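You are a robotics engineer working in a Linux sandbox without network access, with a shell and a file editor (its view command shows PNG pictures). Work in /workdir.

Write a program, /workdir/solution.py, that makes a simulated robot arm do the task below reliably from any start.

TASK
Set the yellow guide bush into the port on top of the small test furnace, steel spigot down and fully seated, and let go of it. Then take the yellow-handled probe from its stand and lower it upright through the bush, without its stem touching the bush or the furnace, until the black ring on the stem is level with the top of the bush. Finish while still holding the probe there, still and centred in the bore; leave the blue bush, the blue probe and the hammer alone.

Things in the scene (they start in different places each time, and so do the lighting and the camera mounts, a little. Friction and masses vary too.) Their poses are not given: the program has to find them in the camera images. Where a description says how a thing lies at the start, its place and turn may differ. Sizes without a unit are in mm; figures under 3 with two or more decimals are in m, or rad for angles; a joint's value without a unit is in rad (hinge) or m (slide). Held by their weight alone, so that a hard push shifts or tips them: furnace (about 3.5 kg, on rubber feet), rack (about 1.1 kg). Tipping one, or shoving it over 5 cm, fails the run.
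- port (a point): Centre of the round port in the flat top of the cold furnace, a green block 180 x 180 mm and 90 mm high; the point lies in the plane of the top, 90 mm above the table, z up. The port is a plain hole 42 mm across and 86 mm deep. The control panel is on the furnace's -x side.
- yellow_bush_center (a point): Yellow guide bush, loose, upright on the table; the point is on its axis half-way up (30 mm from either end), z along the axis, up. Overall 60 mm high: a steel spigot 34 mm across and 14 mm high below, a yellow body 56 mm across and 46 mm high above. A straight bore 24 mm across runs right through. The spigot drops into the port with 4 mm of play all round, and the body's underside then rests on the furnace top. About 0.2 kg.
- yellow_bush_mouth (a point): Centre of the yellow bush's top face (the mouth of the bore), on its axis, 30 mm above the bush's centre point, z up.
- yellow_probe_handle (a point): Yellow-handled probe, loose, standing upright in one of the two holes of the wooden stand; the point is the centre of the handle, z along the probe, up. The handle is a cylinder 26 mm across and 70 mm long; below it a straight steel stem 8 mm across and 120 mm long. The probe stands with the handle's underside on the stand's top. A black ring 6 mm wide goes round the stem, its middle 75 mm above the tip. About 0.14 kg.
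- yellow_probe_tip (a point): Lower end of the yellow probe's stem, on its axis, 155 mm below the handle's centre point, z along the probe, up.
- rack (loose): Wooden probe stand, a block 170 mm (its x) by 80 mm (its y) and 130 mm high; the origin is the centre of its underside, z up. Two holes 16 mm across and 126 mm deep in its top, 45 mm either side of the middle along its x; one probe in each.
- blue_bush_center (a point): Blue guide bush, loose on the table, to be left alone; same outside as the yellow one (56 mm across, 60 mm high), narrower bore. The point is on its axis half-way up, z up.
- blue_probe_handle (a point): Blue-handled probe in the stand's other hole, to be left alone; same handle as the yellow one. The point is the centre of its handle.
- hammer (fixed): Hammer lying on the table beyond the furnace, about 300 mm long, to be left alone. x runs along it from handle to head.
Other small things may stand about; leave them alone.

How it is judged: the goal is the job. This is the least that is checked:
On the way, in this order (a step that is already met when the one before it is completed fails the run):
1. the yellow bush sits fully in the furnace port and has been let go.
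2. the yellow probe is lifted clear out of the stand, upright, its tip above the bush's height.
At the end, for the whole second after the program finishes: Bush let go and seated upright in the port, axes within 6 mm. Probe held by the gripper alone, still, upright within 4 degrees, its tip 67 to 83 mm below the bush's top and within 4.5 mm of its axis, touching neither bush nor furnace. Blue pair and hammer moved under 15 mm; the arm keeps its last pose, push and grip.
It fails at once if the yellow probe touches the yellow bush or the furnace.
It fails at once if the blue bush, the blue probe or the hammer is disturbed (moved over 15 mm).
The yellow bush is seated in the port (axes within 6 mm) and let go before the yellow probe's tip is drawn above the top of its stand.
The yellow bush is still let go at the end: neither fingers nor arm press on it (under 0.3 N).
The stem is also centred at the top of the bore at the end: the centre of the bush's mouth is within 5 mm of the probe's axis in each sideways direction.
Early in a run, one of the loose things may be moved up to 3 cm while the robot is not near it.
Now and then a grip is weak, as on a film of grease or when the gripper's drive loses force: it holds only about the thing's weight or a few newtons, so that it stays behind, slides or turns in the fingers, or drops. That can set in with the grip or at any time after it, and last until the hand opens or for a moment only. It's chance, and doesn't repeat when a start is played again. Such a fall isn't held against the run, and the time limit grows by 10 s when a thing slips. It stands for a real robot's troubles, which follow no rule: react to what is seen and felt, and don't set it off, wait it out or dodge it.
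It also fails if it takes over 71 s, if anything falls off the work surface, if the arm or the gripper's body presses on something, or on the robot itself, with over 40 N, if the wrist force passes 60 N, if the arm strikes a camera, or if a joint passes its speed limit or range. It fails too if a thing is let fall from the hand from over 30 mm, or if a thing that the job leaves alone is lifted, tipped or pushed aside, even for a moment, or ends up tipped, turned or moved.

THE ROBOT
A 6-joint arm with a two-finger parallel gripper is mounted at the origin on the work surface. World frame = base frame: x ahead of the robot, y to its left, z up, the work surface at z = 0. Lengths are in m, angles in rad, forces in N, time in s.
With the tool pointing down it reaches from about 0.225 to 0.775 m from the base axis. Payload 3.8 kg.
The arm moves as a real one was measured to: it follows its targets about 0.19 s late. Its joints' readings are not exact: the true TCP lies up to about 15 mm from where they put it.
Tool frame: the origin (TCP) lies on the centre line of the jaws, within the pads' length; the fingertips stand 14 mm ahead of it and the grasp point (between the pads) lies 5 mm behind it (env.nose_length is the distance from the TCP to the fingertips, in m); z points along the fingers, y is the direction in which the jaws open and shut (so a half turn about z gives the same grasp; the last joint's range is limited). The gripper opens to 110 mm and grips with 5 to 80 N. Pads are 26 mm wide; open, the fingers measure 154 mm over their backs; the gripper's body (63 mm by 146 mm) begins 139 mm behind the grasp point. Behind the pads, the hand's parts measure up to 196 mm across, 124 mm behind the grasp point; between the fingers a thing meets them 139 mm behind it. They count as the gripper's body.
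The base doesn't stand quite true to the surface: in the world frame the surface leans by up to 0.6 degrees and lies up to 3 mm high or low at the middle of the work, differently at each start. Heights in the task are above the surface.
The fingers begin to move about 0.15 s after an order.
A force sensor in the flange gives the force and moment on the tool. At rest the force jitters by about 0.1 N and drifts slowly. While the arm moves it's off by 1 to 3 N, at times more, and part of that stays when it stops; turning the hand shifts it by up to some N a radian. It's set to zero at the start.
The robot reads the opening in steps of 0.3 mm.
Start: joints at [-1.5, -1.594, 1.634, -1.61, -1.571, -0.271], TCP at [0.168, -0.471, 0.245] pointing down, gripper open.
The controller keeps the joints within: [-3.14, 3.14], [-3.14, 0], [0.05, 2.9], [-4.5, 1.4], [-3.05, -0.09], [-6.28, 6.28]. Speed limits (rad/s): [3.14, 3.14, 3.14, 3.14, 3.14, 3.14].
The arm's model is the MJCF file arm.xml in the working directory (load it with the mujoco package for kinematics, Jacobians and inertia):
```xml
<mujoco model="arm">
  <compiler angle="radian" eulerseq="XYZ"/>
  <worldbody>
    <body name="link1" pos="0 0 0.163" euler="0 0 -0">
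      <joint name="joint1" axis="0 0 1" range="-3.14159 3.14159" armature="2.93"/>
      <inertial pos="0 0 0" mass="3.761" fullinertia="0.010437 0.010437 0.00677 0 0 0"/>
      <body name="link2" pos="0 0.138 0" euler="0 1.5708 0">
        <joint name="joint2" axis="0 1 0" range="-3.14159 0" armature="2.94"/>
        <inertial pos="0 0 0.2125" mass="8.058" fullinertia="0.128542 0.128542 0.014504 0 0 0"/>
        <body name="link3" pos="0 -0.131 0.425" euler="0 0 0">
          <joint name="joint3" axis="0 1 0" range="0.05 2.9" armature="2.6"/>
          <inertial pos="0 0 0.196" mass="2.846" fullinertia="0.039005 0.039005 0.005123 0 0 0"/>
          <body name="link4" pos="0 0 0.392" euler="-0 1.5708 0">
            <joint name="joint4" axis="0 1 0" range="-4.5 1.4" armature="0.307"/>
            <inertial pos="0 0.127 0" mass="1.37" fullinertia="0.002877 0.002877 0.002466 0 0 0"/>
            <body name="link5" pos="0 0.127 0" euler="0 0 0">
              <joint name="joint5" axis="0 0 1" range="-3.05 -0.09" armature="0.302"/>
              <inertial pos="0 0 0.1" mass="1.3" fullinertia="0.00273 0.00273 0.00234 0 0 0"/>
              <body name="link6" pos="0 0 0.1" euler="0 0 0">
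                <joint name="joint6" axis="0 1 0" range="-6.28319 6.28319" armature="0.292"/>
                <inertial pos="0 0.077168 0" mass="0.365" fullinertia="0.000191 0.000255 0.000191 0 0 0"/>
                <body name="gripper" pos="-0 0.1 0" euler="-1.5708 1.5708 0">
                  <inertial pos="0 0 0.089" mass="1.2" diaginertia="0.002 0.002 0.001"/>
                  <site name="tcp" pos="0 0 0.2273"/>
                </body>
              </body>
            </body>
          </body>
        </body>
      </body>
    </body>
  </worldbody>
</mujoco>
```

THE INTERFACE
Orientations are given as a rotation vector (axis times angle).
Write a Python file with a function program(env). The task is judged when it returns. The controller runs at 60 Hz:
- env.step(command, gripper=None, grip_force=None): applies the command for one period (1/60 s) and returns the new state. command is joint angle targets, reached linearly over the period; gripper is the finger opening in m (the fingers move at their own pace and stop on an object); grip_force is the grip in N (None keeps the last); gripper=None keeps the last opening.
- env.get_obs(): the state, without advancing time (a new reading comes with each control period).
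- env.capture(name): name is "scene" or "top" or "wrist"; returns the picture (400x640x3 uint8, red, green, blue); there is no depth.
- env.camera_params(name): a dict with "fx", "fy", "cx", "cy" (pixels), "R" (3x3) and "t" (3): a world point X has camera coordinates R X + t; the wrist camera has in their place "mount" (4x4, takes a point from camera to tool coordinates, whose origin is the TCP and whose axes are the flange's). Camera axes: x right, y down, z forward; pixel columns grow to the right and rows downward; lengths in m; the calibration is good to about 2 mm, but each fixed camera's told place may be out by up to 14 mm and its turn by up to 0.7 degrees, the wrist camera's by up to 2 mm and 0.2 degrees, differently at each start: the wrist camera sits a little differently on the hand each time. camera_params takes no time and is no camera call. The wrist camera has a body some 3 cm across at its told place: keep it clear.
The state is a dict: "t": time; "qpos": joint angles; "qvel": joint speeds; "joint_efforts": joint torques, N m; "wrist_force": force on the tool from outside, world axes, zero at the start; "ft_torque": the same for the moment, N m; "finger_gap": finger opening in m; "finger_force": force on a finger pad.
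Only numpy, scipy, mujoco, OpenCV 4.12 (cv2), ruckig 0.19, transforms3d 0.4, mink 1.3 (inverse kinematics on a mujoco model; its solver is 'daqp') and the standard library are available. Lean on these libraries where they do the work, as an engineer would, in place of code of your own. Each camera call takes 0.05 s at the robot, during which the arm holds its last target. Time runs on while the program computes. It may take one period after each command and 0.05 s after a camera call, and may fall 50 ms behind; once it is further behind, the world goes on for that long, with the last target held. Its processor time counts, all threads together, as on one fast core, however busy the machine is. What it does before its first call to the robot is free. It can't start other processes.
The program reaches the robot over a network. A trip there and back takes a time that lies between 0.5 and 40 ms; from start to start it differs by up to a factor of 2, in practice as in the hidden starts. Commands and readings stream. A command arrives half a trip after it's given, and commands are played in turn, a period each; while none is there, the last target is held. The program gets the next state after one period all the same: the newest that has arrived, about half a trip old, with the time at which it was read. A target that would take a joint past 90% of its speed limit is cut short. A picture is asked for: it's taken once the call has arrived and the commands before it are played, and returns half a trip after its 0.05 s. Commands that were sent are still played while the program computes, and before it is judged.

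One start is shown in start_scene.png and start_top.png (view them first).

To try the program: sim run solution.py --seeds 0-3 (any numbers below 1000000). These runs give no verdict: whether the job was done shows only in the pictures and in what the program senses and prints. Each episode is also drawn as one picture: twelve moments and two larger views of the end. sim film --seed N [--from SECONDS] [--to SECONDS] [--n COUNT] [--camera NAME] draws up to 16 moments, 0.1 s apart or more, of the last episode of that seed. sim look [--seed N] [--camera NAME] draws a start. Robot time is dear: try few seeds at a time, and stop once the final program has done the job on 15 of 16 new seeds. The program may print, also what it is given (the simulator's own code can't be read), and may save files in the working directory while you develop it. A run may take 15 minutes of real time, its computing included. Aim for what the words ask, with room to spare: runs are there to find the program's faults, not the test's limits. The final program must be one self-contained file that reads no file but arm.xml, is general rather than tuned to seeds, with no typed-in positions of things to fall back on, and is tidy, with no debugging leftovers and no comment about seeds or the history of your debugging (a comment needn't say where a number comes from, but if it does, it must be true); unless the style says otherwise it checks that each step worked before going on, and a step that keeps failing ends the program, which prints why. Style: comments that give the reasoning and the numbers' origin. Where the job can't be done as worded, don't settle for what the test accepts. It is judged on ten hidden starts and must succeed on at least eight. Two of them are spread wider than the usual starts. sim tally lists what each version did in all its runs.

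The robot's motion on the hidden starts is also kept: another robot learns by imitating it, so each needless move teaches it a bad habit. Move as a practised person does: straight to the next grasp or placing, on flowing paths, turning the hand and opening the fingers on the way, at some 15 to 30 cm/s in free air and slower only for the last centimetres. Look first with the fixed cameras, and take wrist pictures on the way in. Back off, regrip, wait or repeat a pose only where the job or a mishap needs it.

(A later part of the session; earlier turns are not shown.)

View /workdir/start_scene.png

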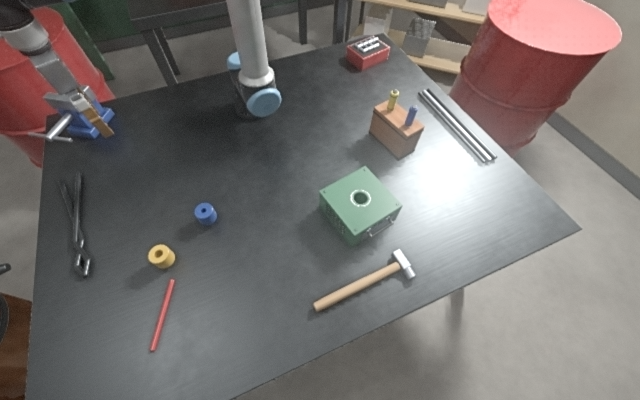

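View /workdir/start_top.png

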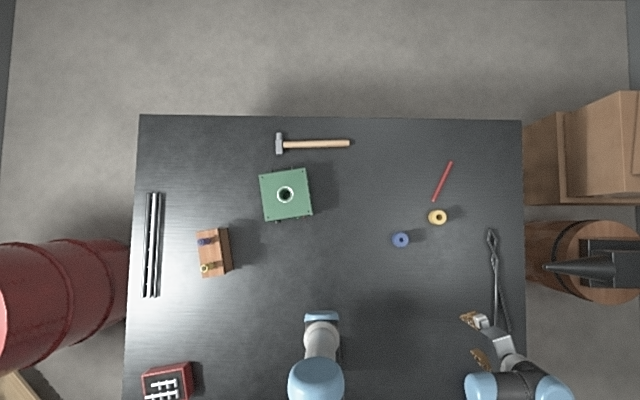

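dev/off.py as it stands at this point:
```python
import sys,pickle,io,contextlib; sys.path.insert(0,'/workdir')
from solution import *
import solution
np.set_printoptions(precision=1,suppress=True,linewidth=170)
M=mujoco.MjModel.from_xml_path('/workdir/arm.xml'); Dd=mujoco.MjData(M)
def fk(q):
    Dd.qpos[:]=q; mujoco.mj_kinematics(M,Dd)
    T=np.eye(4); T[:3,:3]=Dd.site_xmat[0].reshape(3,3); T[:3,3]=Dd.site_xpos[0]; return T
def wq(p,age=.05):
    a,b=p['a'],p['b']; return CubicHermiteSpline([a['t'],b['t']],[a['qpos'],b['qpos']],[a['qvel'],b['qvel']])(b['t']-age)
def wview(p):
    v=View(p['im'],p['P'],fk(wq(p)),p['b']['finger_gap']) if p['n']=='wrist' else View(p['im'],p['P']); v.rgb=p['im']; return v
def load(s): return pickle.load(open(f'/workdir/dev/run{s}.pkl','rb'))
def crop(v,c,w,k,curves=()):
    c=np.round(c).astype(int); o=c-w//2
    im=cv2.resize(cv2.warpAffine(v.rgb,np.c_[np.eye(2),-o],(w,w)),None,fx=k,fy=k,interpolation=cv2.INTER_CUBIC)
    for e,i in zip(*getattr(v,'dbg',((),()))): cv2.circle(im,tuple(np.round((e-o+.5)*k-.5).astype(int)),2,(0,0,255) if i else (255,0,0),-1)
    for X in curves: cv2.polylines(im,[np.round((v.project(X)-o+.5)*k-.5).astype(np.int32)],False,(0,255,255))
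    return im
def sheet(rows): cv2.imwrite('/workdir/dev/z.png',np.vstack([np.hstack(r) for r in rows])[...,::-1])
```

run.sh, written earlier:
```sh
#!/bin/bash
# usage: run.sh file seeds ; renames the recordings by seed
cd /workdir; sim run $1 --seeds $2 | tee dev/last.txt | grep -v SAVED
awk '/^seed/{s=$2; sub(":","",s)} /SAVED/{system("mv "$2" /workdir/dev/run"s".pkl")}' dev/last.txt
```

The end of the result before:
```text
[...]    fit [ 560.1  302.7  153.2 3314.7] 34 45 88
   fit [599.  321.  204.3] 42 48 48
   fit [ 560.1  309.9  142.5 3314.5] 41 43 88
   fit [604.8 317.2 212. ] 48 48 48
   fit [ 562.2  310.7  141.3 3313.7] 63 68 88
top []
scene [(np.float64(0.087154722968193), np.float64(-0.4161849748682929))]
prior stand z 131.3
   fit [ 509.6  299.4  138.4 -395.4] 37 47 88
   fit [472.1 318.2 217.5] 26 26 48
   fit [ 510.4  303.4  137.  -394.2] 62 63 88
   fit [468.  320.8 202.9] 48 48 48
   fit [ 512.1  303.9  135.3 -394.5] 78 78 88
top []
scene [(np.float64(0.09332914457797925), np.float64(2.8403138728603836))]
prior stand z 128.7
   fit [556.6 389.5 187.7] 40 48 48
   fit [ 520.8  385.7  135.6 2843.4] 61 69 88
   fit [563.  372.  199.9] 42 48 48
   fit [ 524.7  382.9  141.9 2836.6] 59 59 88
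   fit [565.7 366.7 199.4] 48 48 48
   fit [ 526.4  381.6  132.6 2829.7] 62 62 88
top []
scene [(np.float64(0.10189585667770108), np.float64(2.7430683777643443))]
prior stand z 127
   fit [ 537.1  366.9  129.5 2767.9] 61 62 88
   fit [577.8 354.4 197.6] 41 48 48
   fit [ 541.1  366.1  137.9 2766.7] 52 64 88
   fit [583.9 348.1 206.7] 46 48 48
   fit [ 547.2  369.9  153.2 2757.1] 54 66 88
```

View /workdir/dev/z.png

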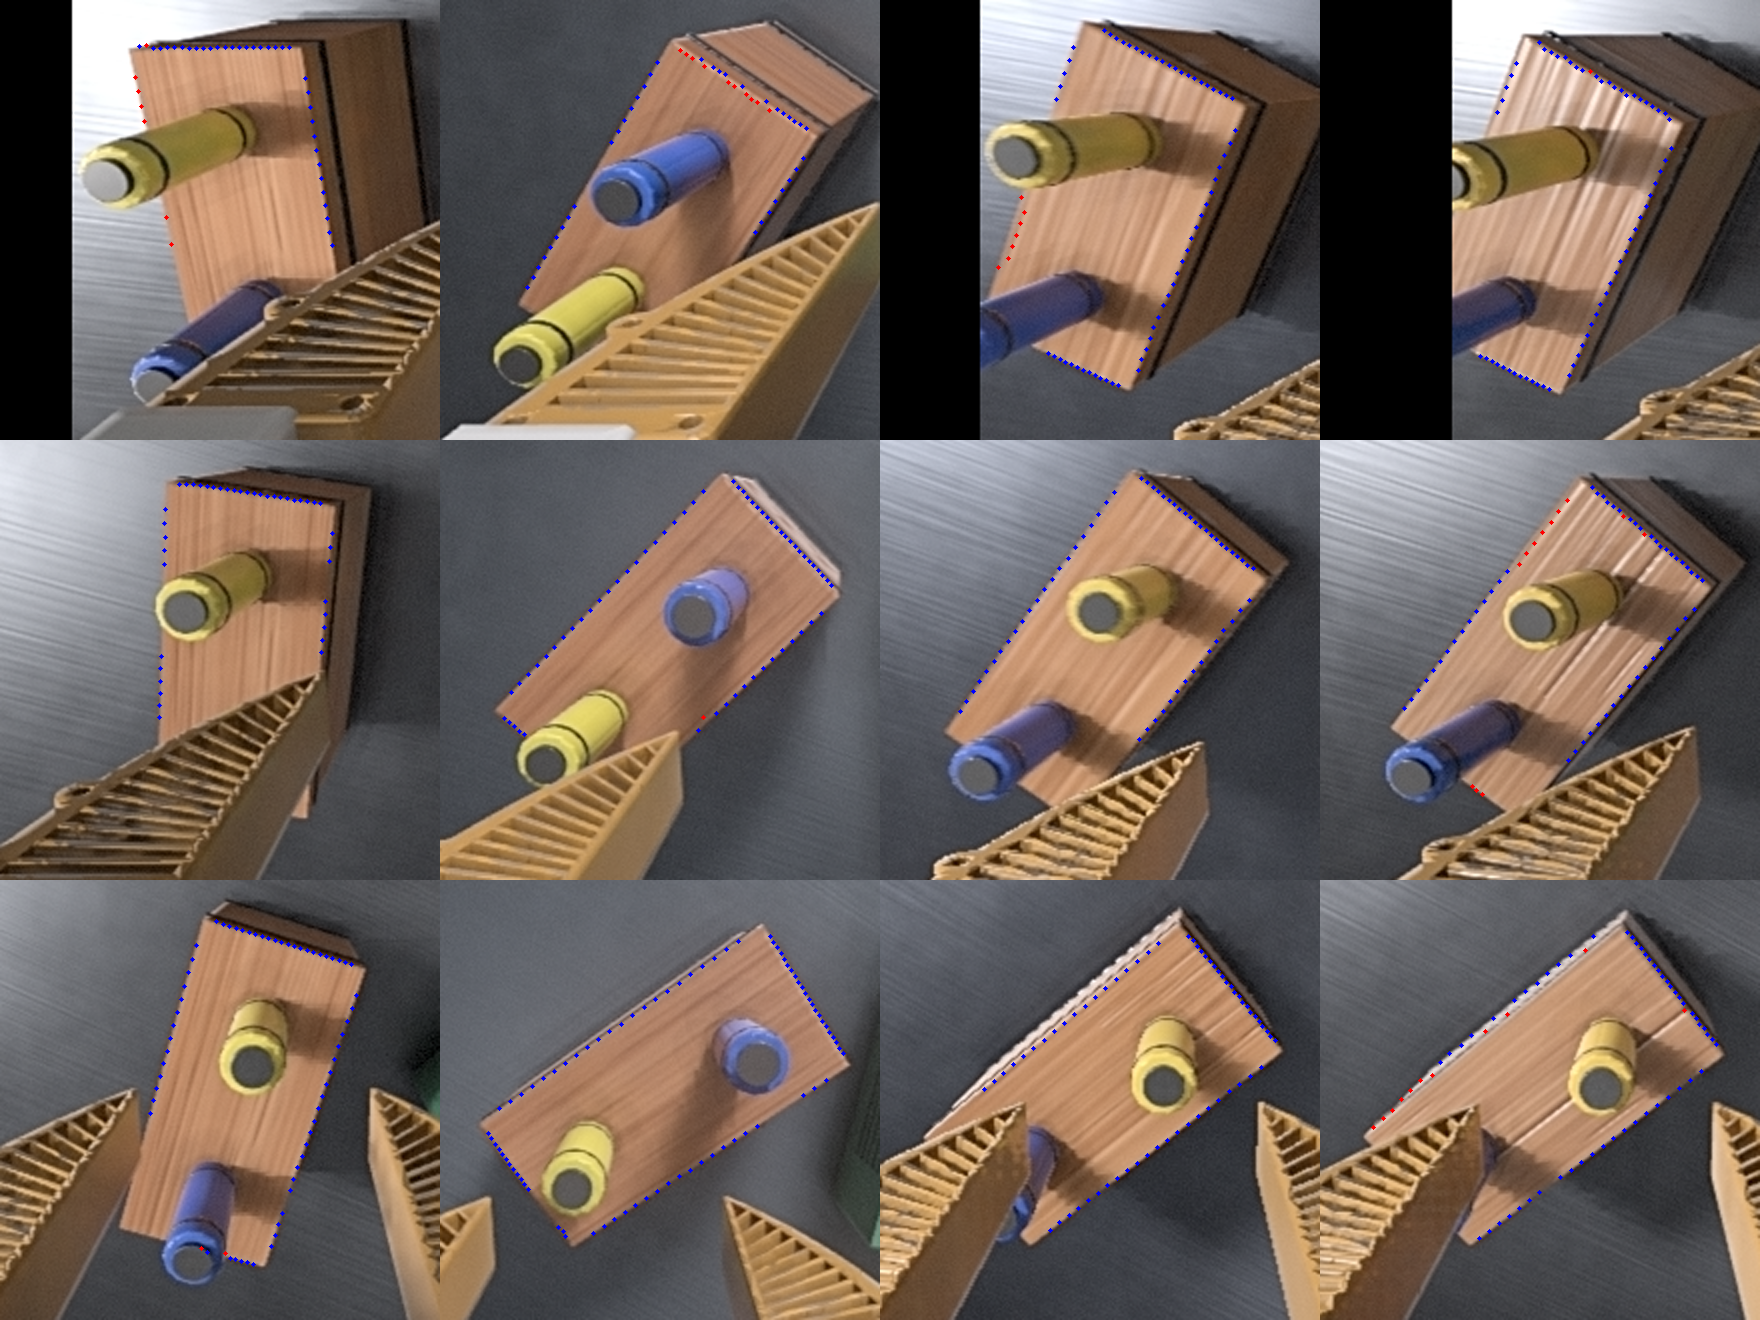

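```bash
cd /workdir/dev; cat > ba.py <<'E'
from off import *
def obs(s):
    P=load(s)['pics']; V=[wview(p) for p in P]; O=[]
    port,turn=find_in_both(V[:2],'green',.09,.15,.3,''); b=find_in_both(V[:2],'yellow',.037,.042,.12,'')[0]+.023*UP; c=find_in_both(V[:2],'yellow',.165,.015,.12,'')[0]+.035*UP
    fly=s>3; m=None;nb=0;last=None
    for i in range(2,len(P)):
        v=V[i]
        if P[i]['n']!='wrist': continue
        def add(n,x): O.append((n,i,v.project(x),x,v.R[2]@(x-v.eye)))
        if (i<22 if fly else i<5):
            x=see_bush(v,b)
            if x is not None:
                if last is not None and np.linalg.norm((x-last)[:2])>.011: nb+=1
                last=b=x; add('b%d'%nb,x)
        if (14<i<23 if fly else 4<i<8):
            if not fly: v.hide(cylinder(v.from_tool([0,0,-.024]),.03,.062))
            g,_=v.locate('green',furnace_box(port,turn),port,.06 if fly or i<7 else 0)
            x=v.fit(furnace_edges,np.r_[g,turn],np.array([.02,.02,.01,.2]),(8,4,3))
            if x is not None: port,turn=x[:3],x[3]; add('f',port)
        if not fly and (i==8 or i>14):
            if i>14: v.hide(cylinder(v.from_tool([0,0,-.036]),.014,.07)); v.hide(cylinder(v.from_tool([0,0,-.036]),.006,.19))
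            x=see_bush(v,port+.046*UP)
            if x is not None and i<18: add('m',x)
        if (i>20 if fly else 8<i<12):
            x=see_probe(v,c)
            if x is not None: add('c',x)
    return P,O
H=dict(b=.06,f=.09,m=.136,c=.2)
if __name__=='__main__':
 for s in range(6):
    with contextlib.redirect_stdout(io.StringIO()): P,O=obs(s)
    names=sorted({o[0] for o in O}); X0=np.array([[o[3] for o in O if o[0]==n][-1] for n in names])
    def res(x,show=False):
        dq=np.r_[0,x[:5]]; mt=np.eye(4); mt[:3,3]=x[5:8]; mt[:3,:3]=cv2.Rodrigues(x[8:11])[0]; X=x[16:].reshape(-1,3); r=[]
        for n,i,uv,_,d in O:
            p=P[i];K=p['P']; T=fk(wq(p,.05+x[11])+dq)@K['mount']@mt; Y=(X[names.index(n)]-T[:3,3])@T[:3,:3]; u=Y[:2]/Y[2]
            e=u*(1+x[15]*u@u)*K['fx']+[K['cx'],K['cy']]-uv; r+=list(e/.3)
            if show: print('  ',n,i,e,'size-depth minus BA %.1f'%((d-Y[2])*1e3),'d=%d'%(d*1e3))
        r+=[(Xi[2]-H[n[0]]-x[12]-x[13]*(Xi[0]-.5)-x[14]*Xi[1])/(.001 if n!='c' else .02) for n,Xi in zip(names,X)]
        if show: print('cap above plane',r[len(O)*2+names.index('c')]*20)
        return np.r_[r,x[:16]/([.008]*5+[.001]*3+[.002]*3+[.02,.002,.005,.005,.03])]
    r=least_squares(res,np.r_[np.zeros(16),X0.ravel()],x_scale=.001,loss='soft_l1'); x=r.x*1e3
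    print(s,'dq',x[:5],'mt',x[5:11],'dt',x[11:12],'plane',x[12:15],'k',x[15:16],names,x[18::3]); res(r.x,True)
E
python ba.py
```

```text
0 dq [ 2.6  1.2  3.5 -2.1 19.4] mt [-0.3 -0.1  0.1 -0.2  0.1  0.6] dt [8.3] plane [0.6 0.8 5.9] k [18.] ['b0', 'c', 'f', 'm'] [ 58.4 208.3  91.5 137.4]
   b0 2 [ 0.1 -0.1] size-depth minus BA -2.1 d=319
   b0 3 [-0.3 -0. ] size-depth minus BA -1.5 d=304
   b0 4 [0.1 0.1] size-depth minus BA -1.4 d=282
   f 6 [ 0.1 -0.1] size-depth minus BA -6.8 d=289
   f 7 [-0.1  0.1] size-depth minus BA -7.0 d=273
   m 8 [-0.1 -0.1] size-depth minus BA -0.8 d=245
   c 9 [-0. -0.] size-depth minus BA 6.3 d=272
   c 10 [0.  0.1] size-depth minus BA 7.8 d=283
   c 11 [-0.  -0.1] size-depth minus BA -1.9 d=272
   m 15 [-0.1  0.1] size-depth minus BA 1.6 d=385
   m 16 [0. 0.] size-depth minus BA 1.1 d=357
   m 17 [ 0.1 -0. ] size-depth minus BA -0.5 d=333
cap above plane 5.747256176317564
1 dq [ 1.7  7.3 -2.6  1.1 17.2] mt [-0.1 -0.1  0.1  0.3 -0.1  0.5] dt [6.5] plane [ 0.6 -1.7 -7.1] k [-0.7] ['b0', 'c', 'f', 'm'] [ 62.9 204.1  89.4 135.6]
   b0 2 [-0.1 -0.1] size-depth minus BA 9.5 d=353
   b0 3 [0.6 0.4] size-depth minus BA 8.4 d=319
   b0 4 [-0.1 -0.2] size-depth minus BA 4.9 d=281
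   f 5 [0.1 0. ] size-depth minus BA -1.9 d=278
   f 6 [-0.6  0. ] size-depth minus BA -2.5 d=284
   f 7 [ 0.2 -0. ] size-depth minus BA -3.0 d=272
   m 8 [-0.   0.1] size-depth minus BA 4.6 d=250
   c 10 [-0.  -0.3] size-depth minus BA -10.4 d=279
   c 11 [-0.   0.3] size-depth minus BA 5.6 d=290
   m 15 [ 0.1 -0. ] size-depth minus BA 3.6 d=386
   m 16 [-0.1 -0.1] size-depth minus BA 4.5 d=364
   m 17 [ 0.  -0.1] size-depth minus BA 4.0 d=341
cap above plane 5.731173826213109
2 dq [ 5.8 -4.7  2.7  4.7 19.9] mt [-0.5 -0.4  0.  -0.3 -0.3  0.6] dt [1.8] plane [ 0.6  0.7 -1.1] k [21.4] ['b0', 'c', 'f', 'm'] [ 61.2 208.6  90.6 136.7]
   b0 2 [-0.1  0. ] size-depth minus BA 3.0 d=322
   b0 3 [0.  0.3] size-depth minus BA 3.3 d=308
   b0 4 [ 0.1 -0.2] size-depth minus BA 5.6 d=285
   f 6 [0.1 0.2] size-depth minus BA -2.3 d=315
   f 7 [-0.1 -0.2] size-depth minus BA -2.6 d=272
   m 8 [0.1 0. ] size-depth minus BA 3.7 d=249
   c 9 [ 0.1 -0.3] size-depth minus BA 21.8 d=289
   c 10 [-0.1 -0. ] size-depth minus BA 10.0 d=285
   c 11 [-0.1  0.3] size-depth minus BA 11.2 d=283
   m 15 [ 0.2 -0. ] size-depth minus BA 5.7 d=382
   m 16 [-0.1  0.1] size-depth minus BA 5.8 d=353
   m 17 [-0.1 -0.1] size-depth minus BA 3.8 d=329
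cap above plane 8.317025687593985
3 dq [-4.1  0.3 15.3  0.4 18.5] mt [-0.   0.2 -0.2 -1.  -0.2  0.4] dt [12.3] plane [-1.   0.9  2. ] k [21.5] ['b0', 'c', 'f', 'm'] [ 58.1 210.2  89.1 135.1]
   b0 2 [-0.2  0.3] size-depth minus BA 2.9 d=391
   b0 3 [ 0.5 -0.4] size-depth minus BA 5.0 d=341
   b0 4 [-0.1  0.1] size-depth minus BA 3.9 d=283
   f 5 [ 0.1 -0.1] size-depth minus BA -6.0 d=267
   f 6 [-0.9  0.2] size-depth minus BA -6.6 d=275
   f 7 [ 0.2 -0.1] size-depth minus BA -7.9 d=269
   m 8 [-0.  0.] size-depth minus BA 4.4 d=254
   c 10 [ 0.1 -0.2] size-depth minus BA 12.4 d=287
   c 11 [-0.1  0.2] size-depth minus BA 0.5 d=273
cap above plane 10.4746387833017
4 dq [ 5.2 10.1 -2.5 -2.3 24.2] mt [-0.  -0.   0.1  0.2 -0.1  0.5] dt [-0.2] plane [0.4 1.5 1.7] k [7.4] ['b0', 'b1', 'c', 'f'] [ 59.2  60.2 202.   90.9]
   b0 3 [-0.2 -0.1] size-depth minus BA 8.3 d=401
   b0 4 [0.1 0.1] size-depth minus BA 8.2 d=369
   b0 5 [0.6 0.1] size-depth minus BA 6.2 d=352
   b0 6 [-0.2  0. ] size-depth minus BA 5.7 d=351
   b0 7 [-0.1 -0. ] size-depth minus BA 6.3 d=347
   b0 8 [-0.1 -0.1] size-depth minus BA 5.6 d=319
   b0 9 [ 0. -0.] size-depth minus BA 5.2 d=286
   b0 10 [0.1 0. ] size-depth minus BA 4.6 d=272
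   b1 11 [0.  0.1] size-depth minus BA 6.9 d=355
   b1 12 [0. 0.] size-depth minus BA 7.0 d=355
   b1 13 [0.1 0. ] size-depth minus BA 6.9 d=355
   b1 14 [-0.1 -0.1] size-depth minus BA 4.9 d=355
   f 15 [ 1.2 -0. ] size-depth minus BA 1.3 d=290
   f 16 [-0.7 -0.1] size-depth minus BA 1.4 d=291
   f 17 [-0.1  0. ] size-depth minus BA 1.0 d=295
   f 18 [0.1 0.2] size-depth minus BA 1.0 d=297
   f 19 [-0.2  0. ] size-depth minus BA 0.1 d=412
   f 20 [ 0.6 -0.1] size-depth minus BA 0.0 d=412
   f 21 [-0.2 -0. ] size-depth minus BA 0.2 d=411
   f 22 [ 0.2 -0.1] size-depth minus BA 0.1 d=420
   c 22 [ 0.  -0.1] size-depth minus BA 15.5 d=314
   c 23 [-0.  0.] size-depth minus BA 2.7 d=302
   c 24 [-0.1  0. ] size-depth minus BA 4.8 d=310
   c 25 [-0.1  0.1] size-depth minus BA 1.4 d=302
   c 26 [ 0.  -0.1] size-depth minus BA 0.9 d=274
   c 27 [0.1 0. ] size-depth minus BA -1.6 d=255
cap above plane 0.9270914080460053
5 dq [-0.8  8.   1.1  3.7 16.9] mt [-0.1  0.4 -0.1  0.  -0.3  0.4] dt [5.5] plane [-1.1 -0.3  3.3] k [-2.5] ['b0', 'b1', 'c', 'f'] [ 57.9  57.6 208.   88.9]
   b0 3 [-0.2  0.5] size-depth minus BA 6.6 d=389
   b0 4 [1.8 0. ] size-depth minus BA 6.0 d=367
   b0 5 [-0.  -0.3] size-depth minus BA 4.6 d=358
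   b1 6 [ 0.1 -0. ] size-depth minus BA 4.4 d=352
   b1 7 [ 0.1 -0.1] size-depth minus BA 5.0 d=348
   b1 8 [ 0.  -0.1] size-depth minus BA 4.0 d=320
   b1 9 [-0.1 -0.1] size-depth minus BA 4.1 d=288
   b1 10 [-0.2  0.1] size-depth minus BA 4.3 d=275
   b1 11 [ 0. -0.] size-depth minus BA 4.4 d=352
   b1 12 [-0.  0.] size-depth minus BA 4.2 d=351
   b1 13 [-0.8  0.4] size-depth minus BA 2.6 d=345
   b1 14 [ 0.7 -0.1] size-depth minus BA 4.5 d=336
   b1 15 [1.  0.1] size-depth minus BA 4.1 d=327
   f 15 [ 0.8 -0.5] size-depth minus BA -2.5 d=319
   b1 16 [-1.  -0.1] size-depth minus BA 3.8 d=323
   f 16 [-0.8  0.2] size-depth minus BA -1.6 d=310
   b1 17 [0.2 0.3] size-depth minus BA 3.6 d=322
   f 17 [0.1 0. ] size-depth minus BA -1.4 d=305
   b1 18 [0.4 0.1] size-depth minus BA 4.0 d=439
   f 18 [ 0.2 -0. ] size-depth minus BA -2.5 d=420
   b1 19 [-0.1 -0.1] size-depth minus BA 3.7 d=439
   f 19 [-0.4  0. ] size-depth minus BA -2.5 d=420
   b1 20 [-0.4 -0.6] size-depth minus BA 4.1 d=452
   f 20 [-1.1 -0.4] size-depth minus BA -2.3 d=421
   f 21 [0.5 0.2] size-depth minus BA -1.1 d=434
   c 21 [-0.1  0.1] size-depth minus BA -12.0 d=283
   f 22 [-0.1  0.2] size-depth minus BA 0.2 d=459
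   c 22 [ 0.5 -0.1] size-depth minus BA 0.7 d=299
   c 23 [0.  0.1] size-depth minus BA 6.4 d=312
   c 24 [ 0.  -0.3] size-depth minus BA 6.6 d=309
   c 25 [-0.   0.1] size-depth minus BA 2.2 d=276
   c 26 [-0.2  0. ] size-depth minus BA 1.3 d=259
cap above plane 7.835449168055466
```

```bash
cd /workdir/dev; cat > t2.py <<'E'
from off import *
rows=[]
for s,cap in((0,(.598,.322,.206)),(1,(.472,.321,.203)),(2,(.56,.372,.2))):
    P=load(s)['pics']; row=[]
    for i in(9,10):
        v=wview(P[i]); row.append(crop(v,v.project(np.array(cap)-.03*UP),100,6))
    v=wview(P[14]); row.append(crop(v,np.array([288,240]),120,5))
    rows.append(row)
sheet(rows)
E
python t2.py
```

View /workdir/dev/z.png

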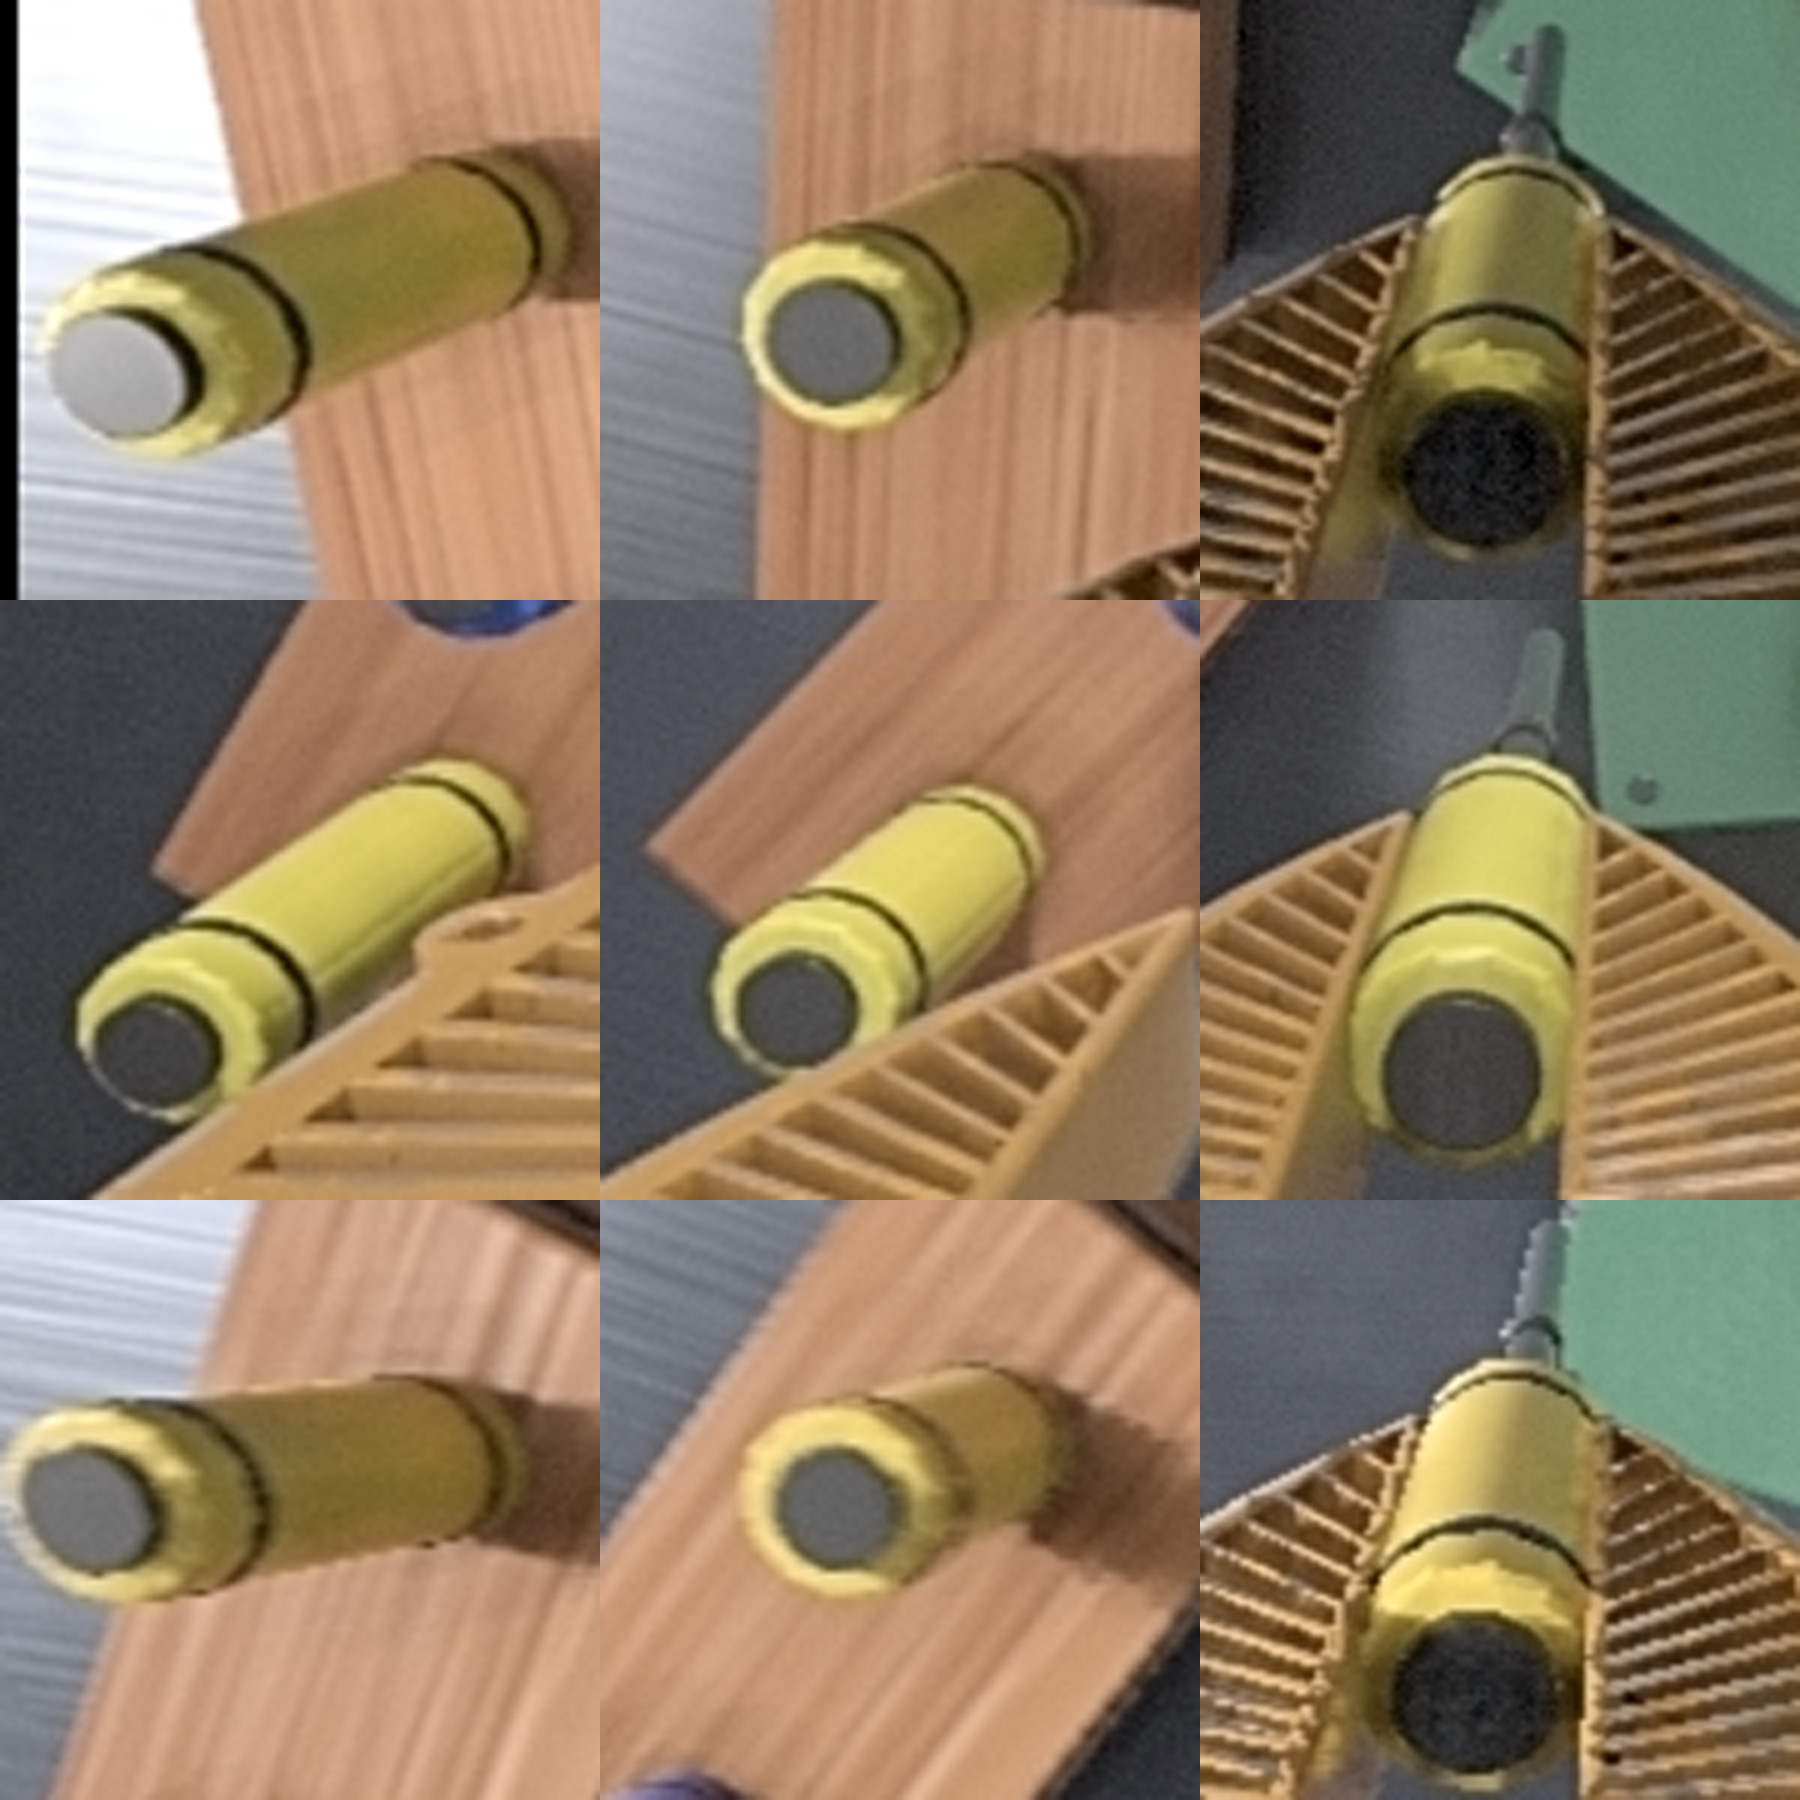

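```bash
cd /workdir; cp solution.py dev/v1.py; (cat solution.py dev/rec.py; cat <<'F'
_g=Job.grasp
def grasp(self,top,yaw,update,radius,bite):
    arm=self.arm; arm.opening=.07
    arm.go(top()[:2],top()[2]+.085,yaw)
    for left in(.9,.5,0):
        arm.run(left); update(arm.look()); arm.go(top()[:2])
    arm.run(); arm.opening=.0
    if bite==BUSH_BITE: arm.opening=.03; p=top().copy()
    else:
        v=wv(self.env.pics[1]); Y=min((b[0] for b in v.blobs('yellow',.165,.015,.12)),key=lambda b:np.linalg.norm(b-top()))
        B=[b[0]-Y for b in v.blobs('blue',.165,.012,.12) if np.linalg.norm(b[0]-Y)<.13][0]; a=bearing(B)
        p=top()+rot_z(a)@[.045,0,0]; p[2]=.135; arm.go(yaw=(a+np.pi/2)%np.pi-np.pi/2)
    arm.go(p[:2]); arm.run(); arm.wait(.4); arm.go(z=p[2]+.03,speed=.1); arm.run(); arm.wait(.4)
    arm.go(z=p[2],speed=.008); arm.wait(.3); base=arm.obs['wrist_force'][2]
    while arm.time_left()>0 and arm.obs['wrist_force'][2]<base+1.5: arm.tick()
    arm.halt(); print('TOUCH top z',(arm.goal[2]-.014)*1e3)
    arm.go(z=top()[2]+.085); arm.run()
    r=_g(self,top,yaw,update,radius,bite); print('GRIP z',arm.tool()[2,3]*1e3,len(self.env.pics)); return r
def wv(p): return View(p['im'],p['P'])
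Job.grasp=grasp
_f=View.fit
def fit(self,model,guess,*a):
    x=_f(self,model,guess,*a)
    return guess if x is None and guess[2]<0 else x
View.fit=fit
_run=Arm.go
def go(self,*a,**k):
    if k.get('speed')==0.06: raise Failure('calibration done')
    _run(self,*a,**k)
Arm.go=go
_program=program
def program(env):
    env=Rec(env)
    try: _program(env)
    finally: env.save()
F
) > dev/calib.py; dev/run.sh dev/calib.py 6-10 > dev/cal.txt; grep -E "seed|TOUCH|GRIP|touch|mouth|Stop|peaks|Error" dev/cal.txt
```

```text
seed 6: stopped at 16.71 s: the program stopped with an error, or used up its computing time (16.71 s)
  peaks (forces smoothed over 0.04 s; joint_speed as a share of its limit): {'wrist_N': 4.68, 'joint_speed': 0.21}
    IndexError: list index out of range
    TOUCH top z 70.13552821866358
    GRIP z 42.456913945597 8
    touch -6.618599441722911 13.4
    mouth [482.17129697  80.3767089  139.70292575]
seed 7: stopped at 15.44 s: the program stopped with an error, or used up its computing time (15.44 s)
  peaks (forces smoothed over 0.04 s; joint_speed as a share of its limit): {'wrist_N': 5.86, 'joint_speed': 0.27}
    IndexError: list index out of range
    TOUCH top z 65.56132838562857
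    GRIP z 36.959681893658946 8
    touch -3.3226306664035503 12.575
    mouth [508.93001023 141.8340332  139.91980175]
seed 8: ran (1.41 s)
  peaks (forces smoothed over 0.04 s; joint_speed as a share of its limit): {'wrist_N': 0.03, 'joint_speed': 0.0}
    Stopped: the fixed cameras don't show the blue bush
seed 9: ran (29.03 s, 0.05 s of it while the program computed)
  peaks (forces smoothed over 0.04 s; joint_speed as a share of its limit): {'wrist_N': 7.98, 'joint_speed': 0.22}
    TOUCH top z 69.41977085372169
    GRIP z 40.30769738617751 8
    touch -5.791289250284645 12.75
    mouth [462.45918224  83.3844113  135.71047451]
    TOUCH top z 136.4028976961571
    GRIP z 161.73910064618343 18
    Stopped: calibration done
seed 10: stopped at 16.33 s: the program stopped with an error, or used up its computing time (16.33 s)
  peaks (forces smoothed over 0.04 s; joint_speed as a share of its limit): {'wrist_N': 9.56, 'joint_speed': 0.2}
    IndexError: list index out of range
    TOUCH top z 68.75132717019288
    GRIP z 37.0803500954664 8
    touch -4.756544976387237 12.75
    mouth [495.10457776 -44.78161038 137.925029  ]
seed 6 drawn, picture: /workdir/pics/film_18_6.png
seed 7 drawn, picture: /workdir/pics/film_18_7.png
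seed 9 drawn, picture: /workdir/pics/film_18_9.png
seed 10 drawn, picture: /workdir/pics/film_18_10.png
```

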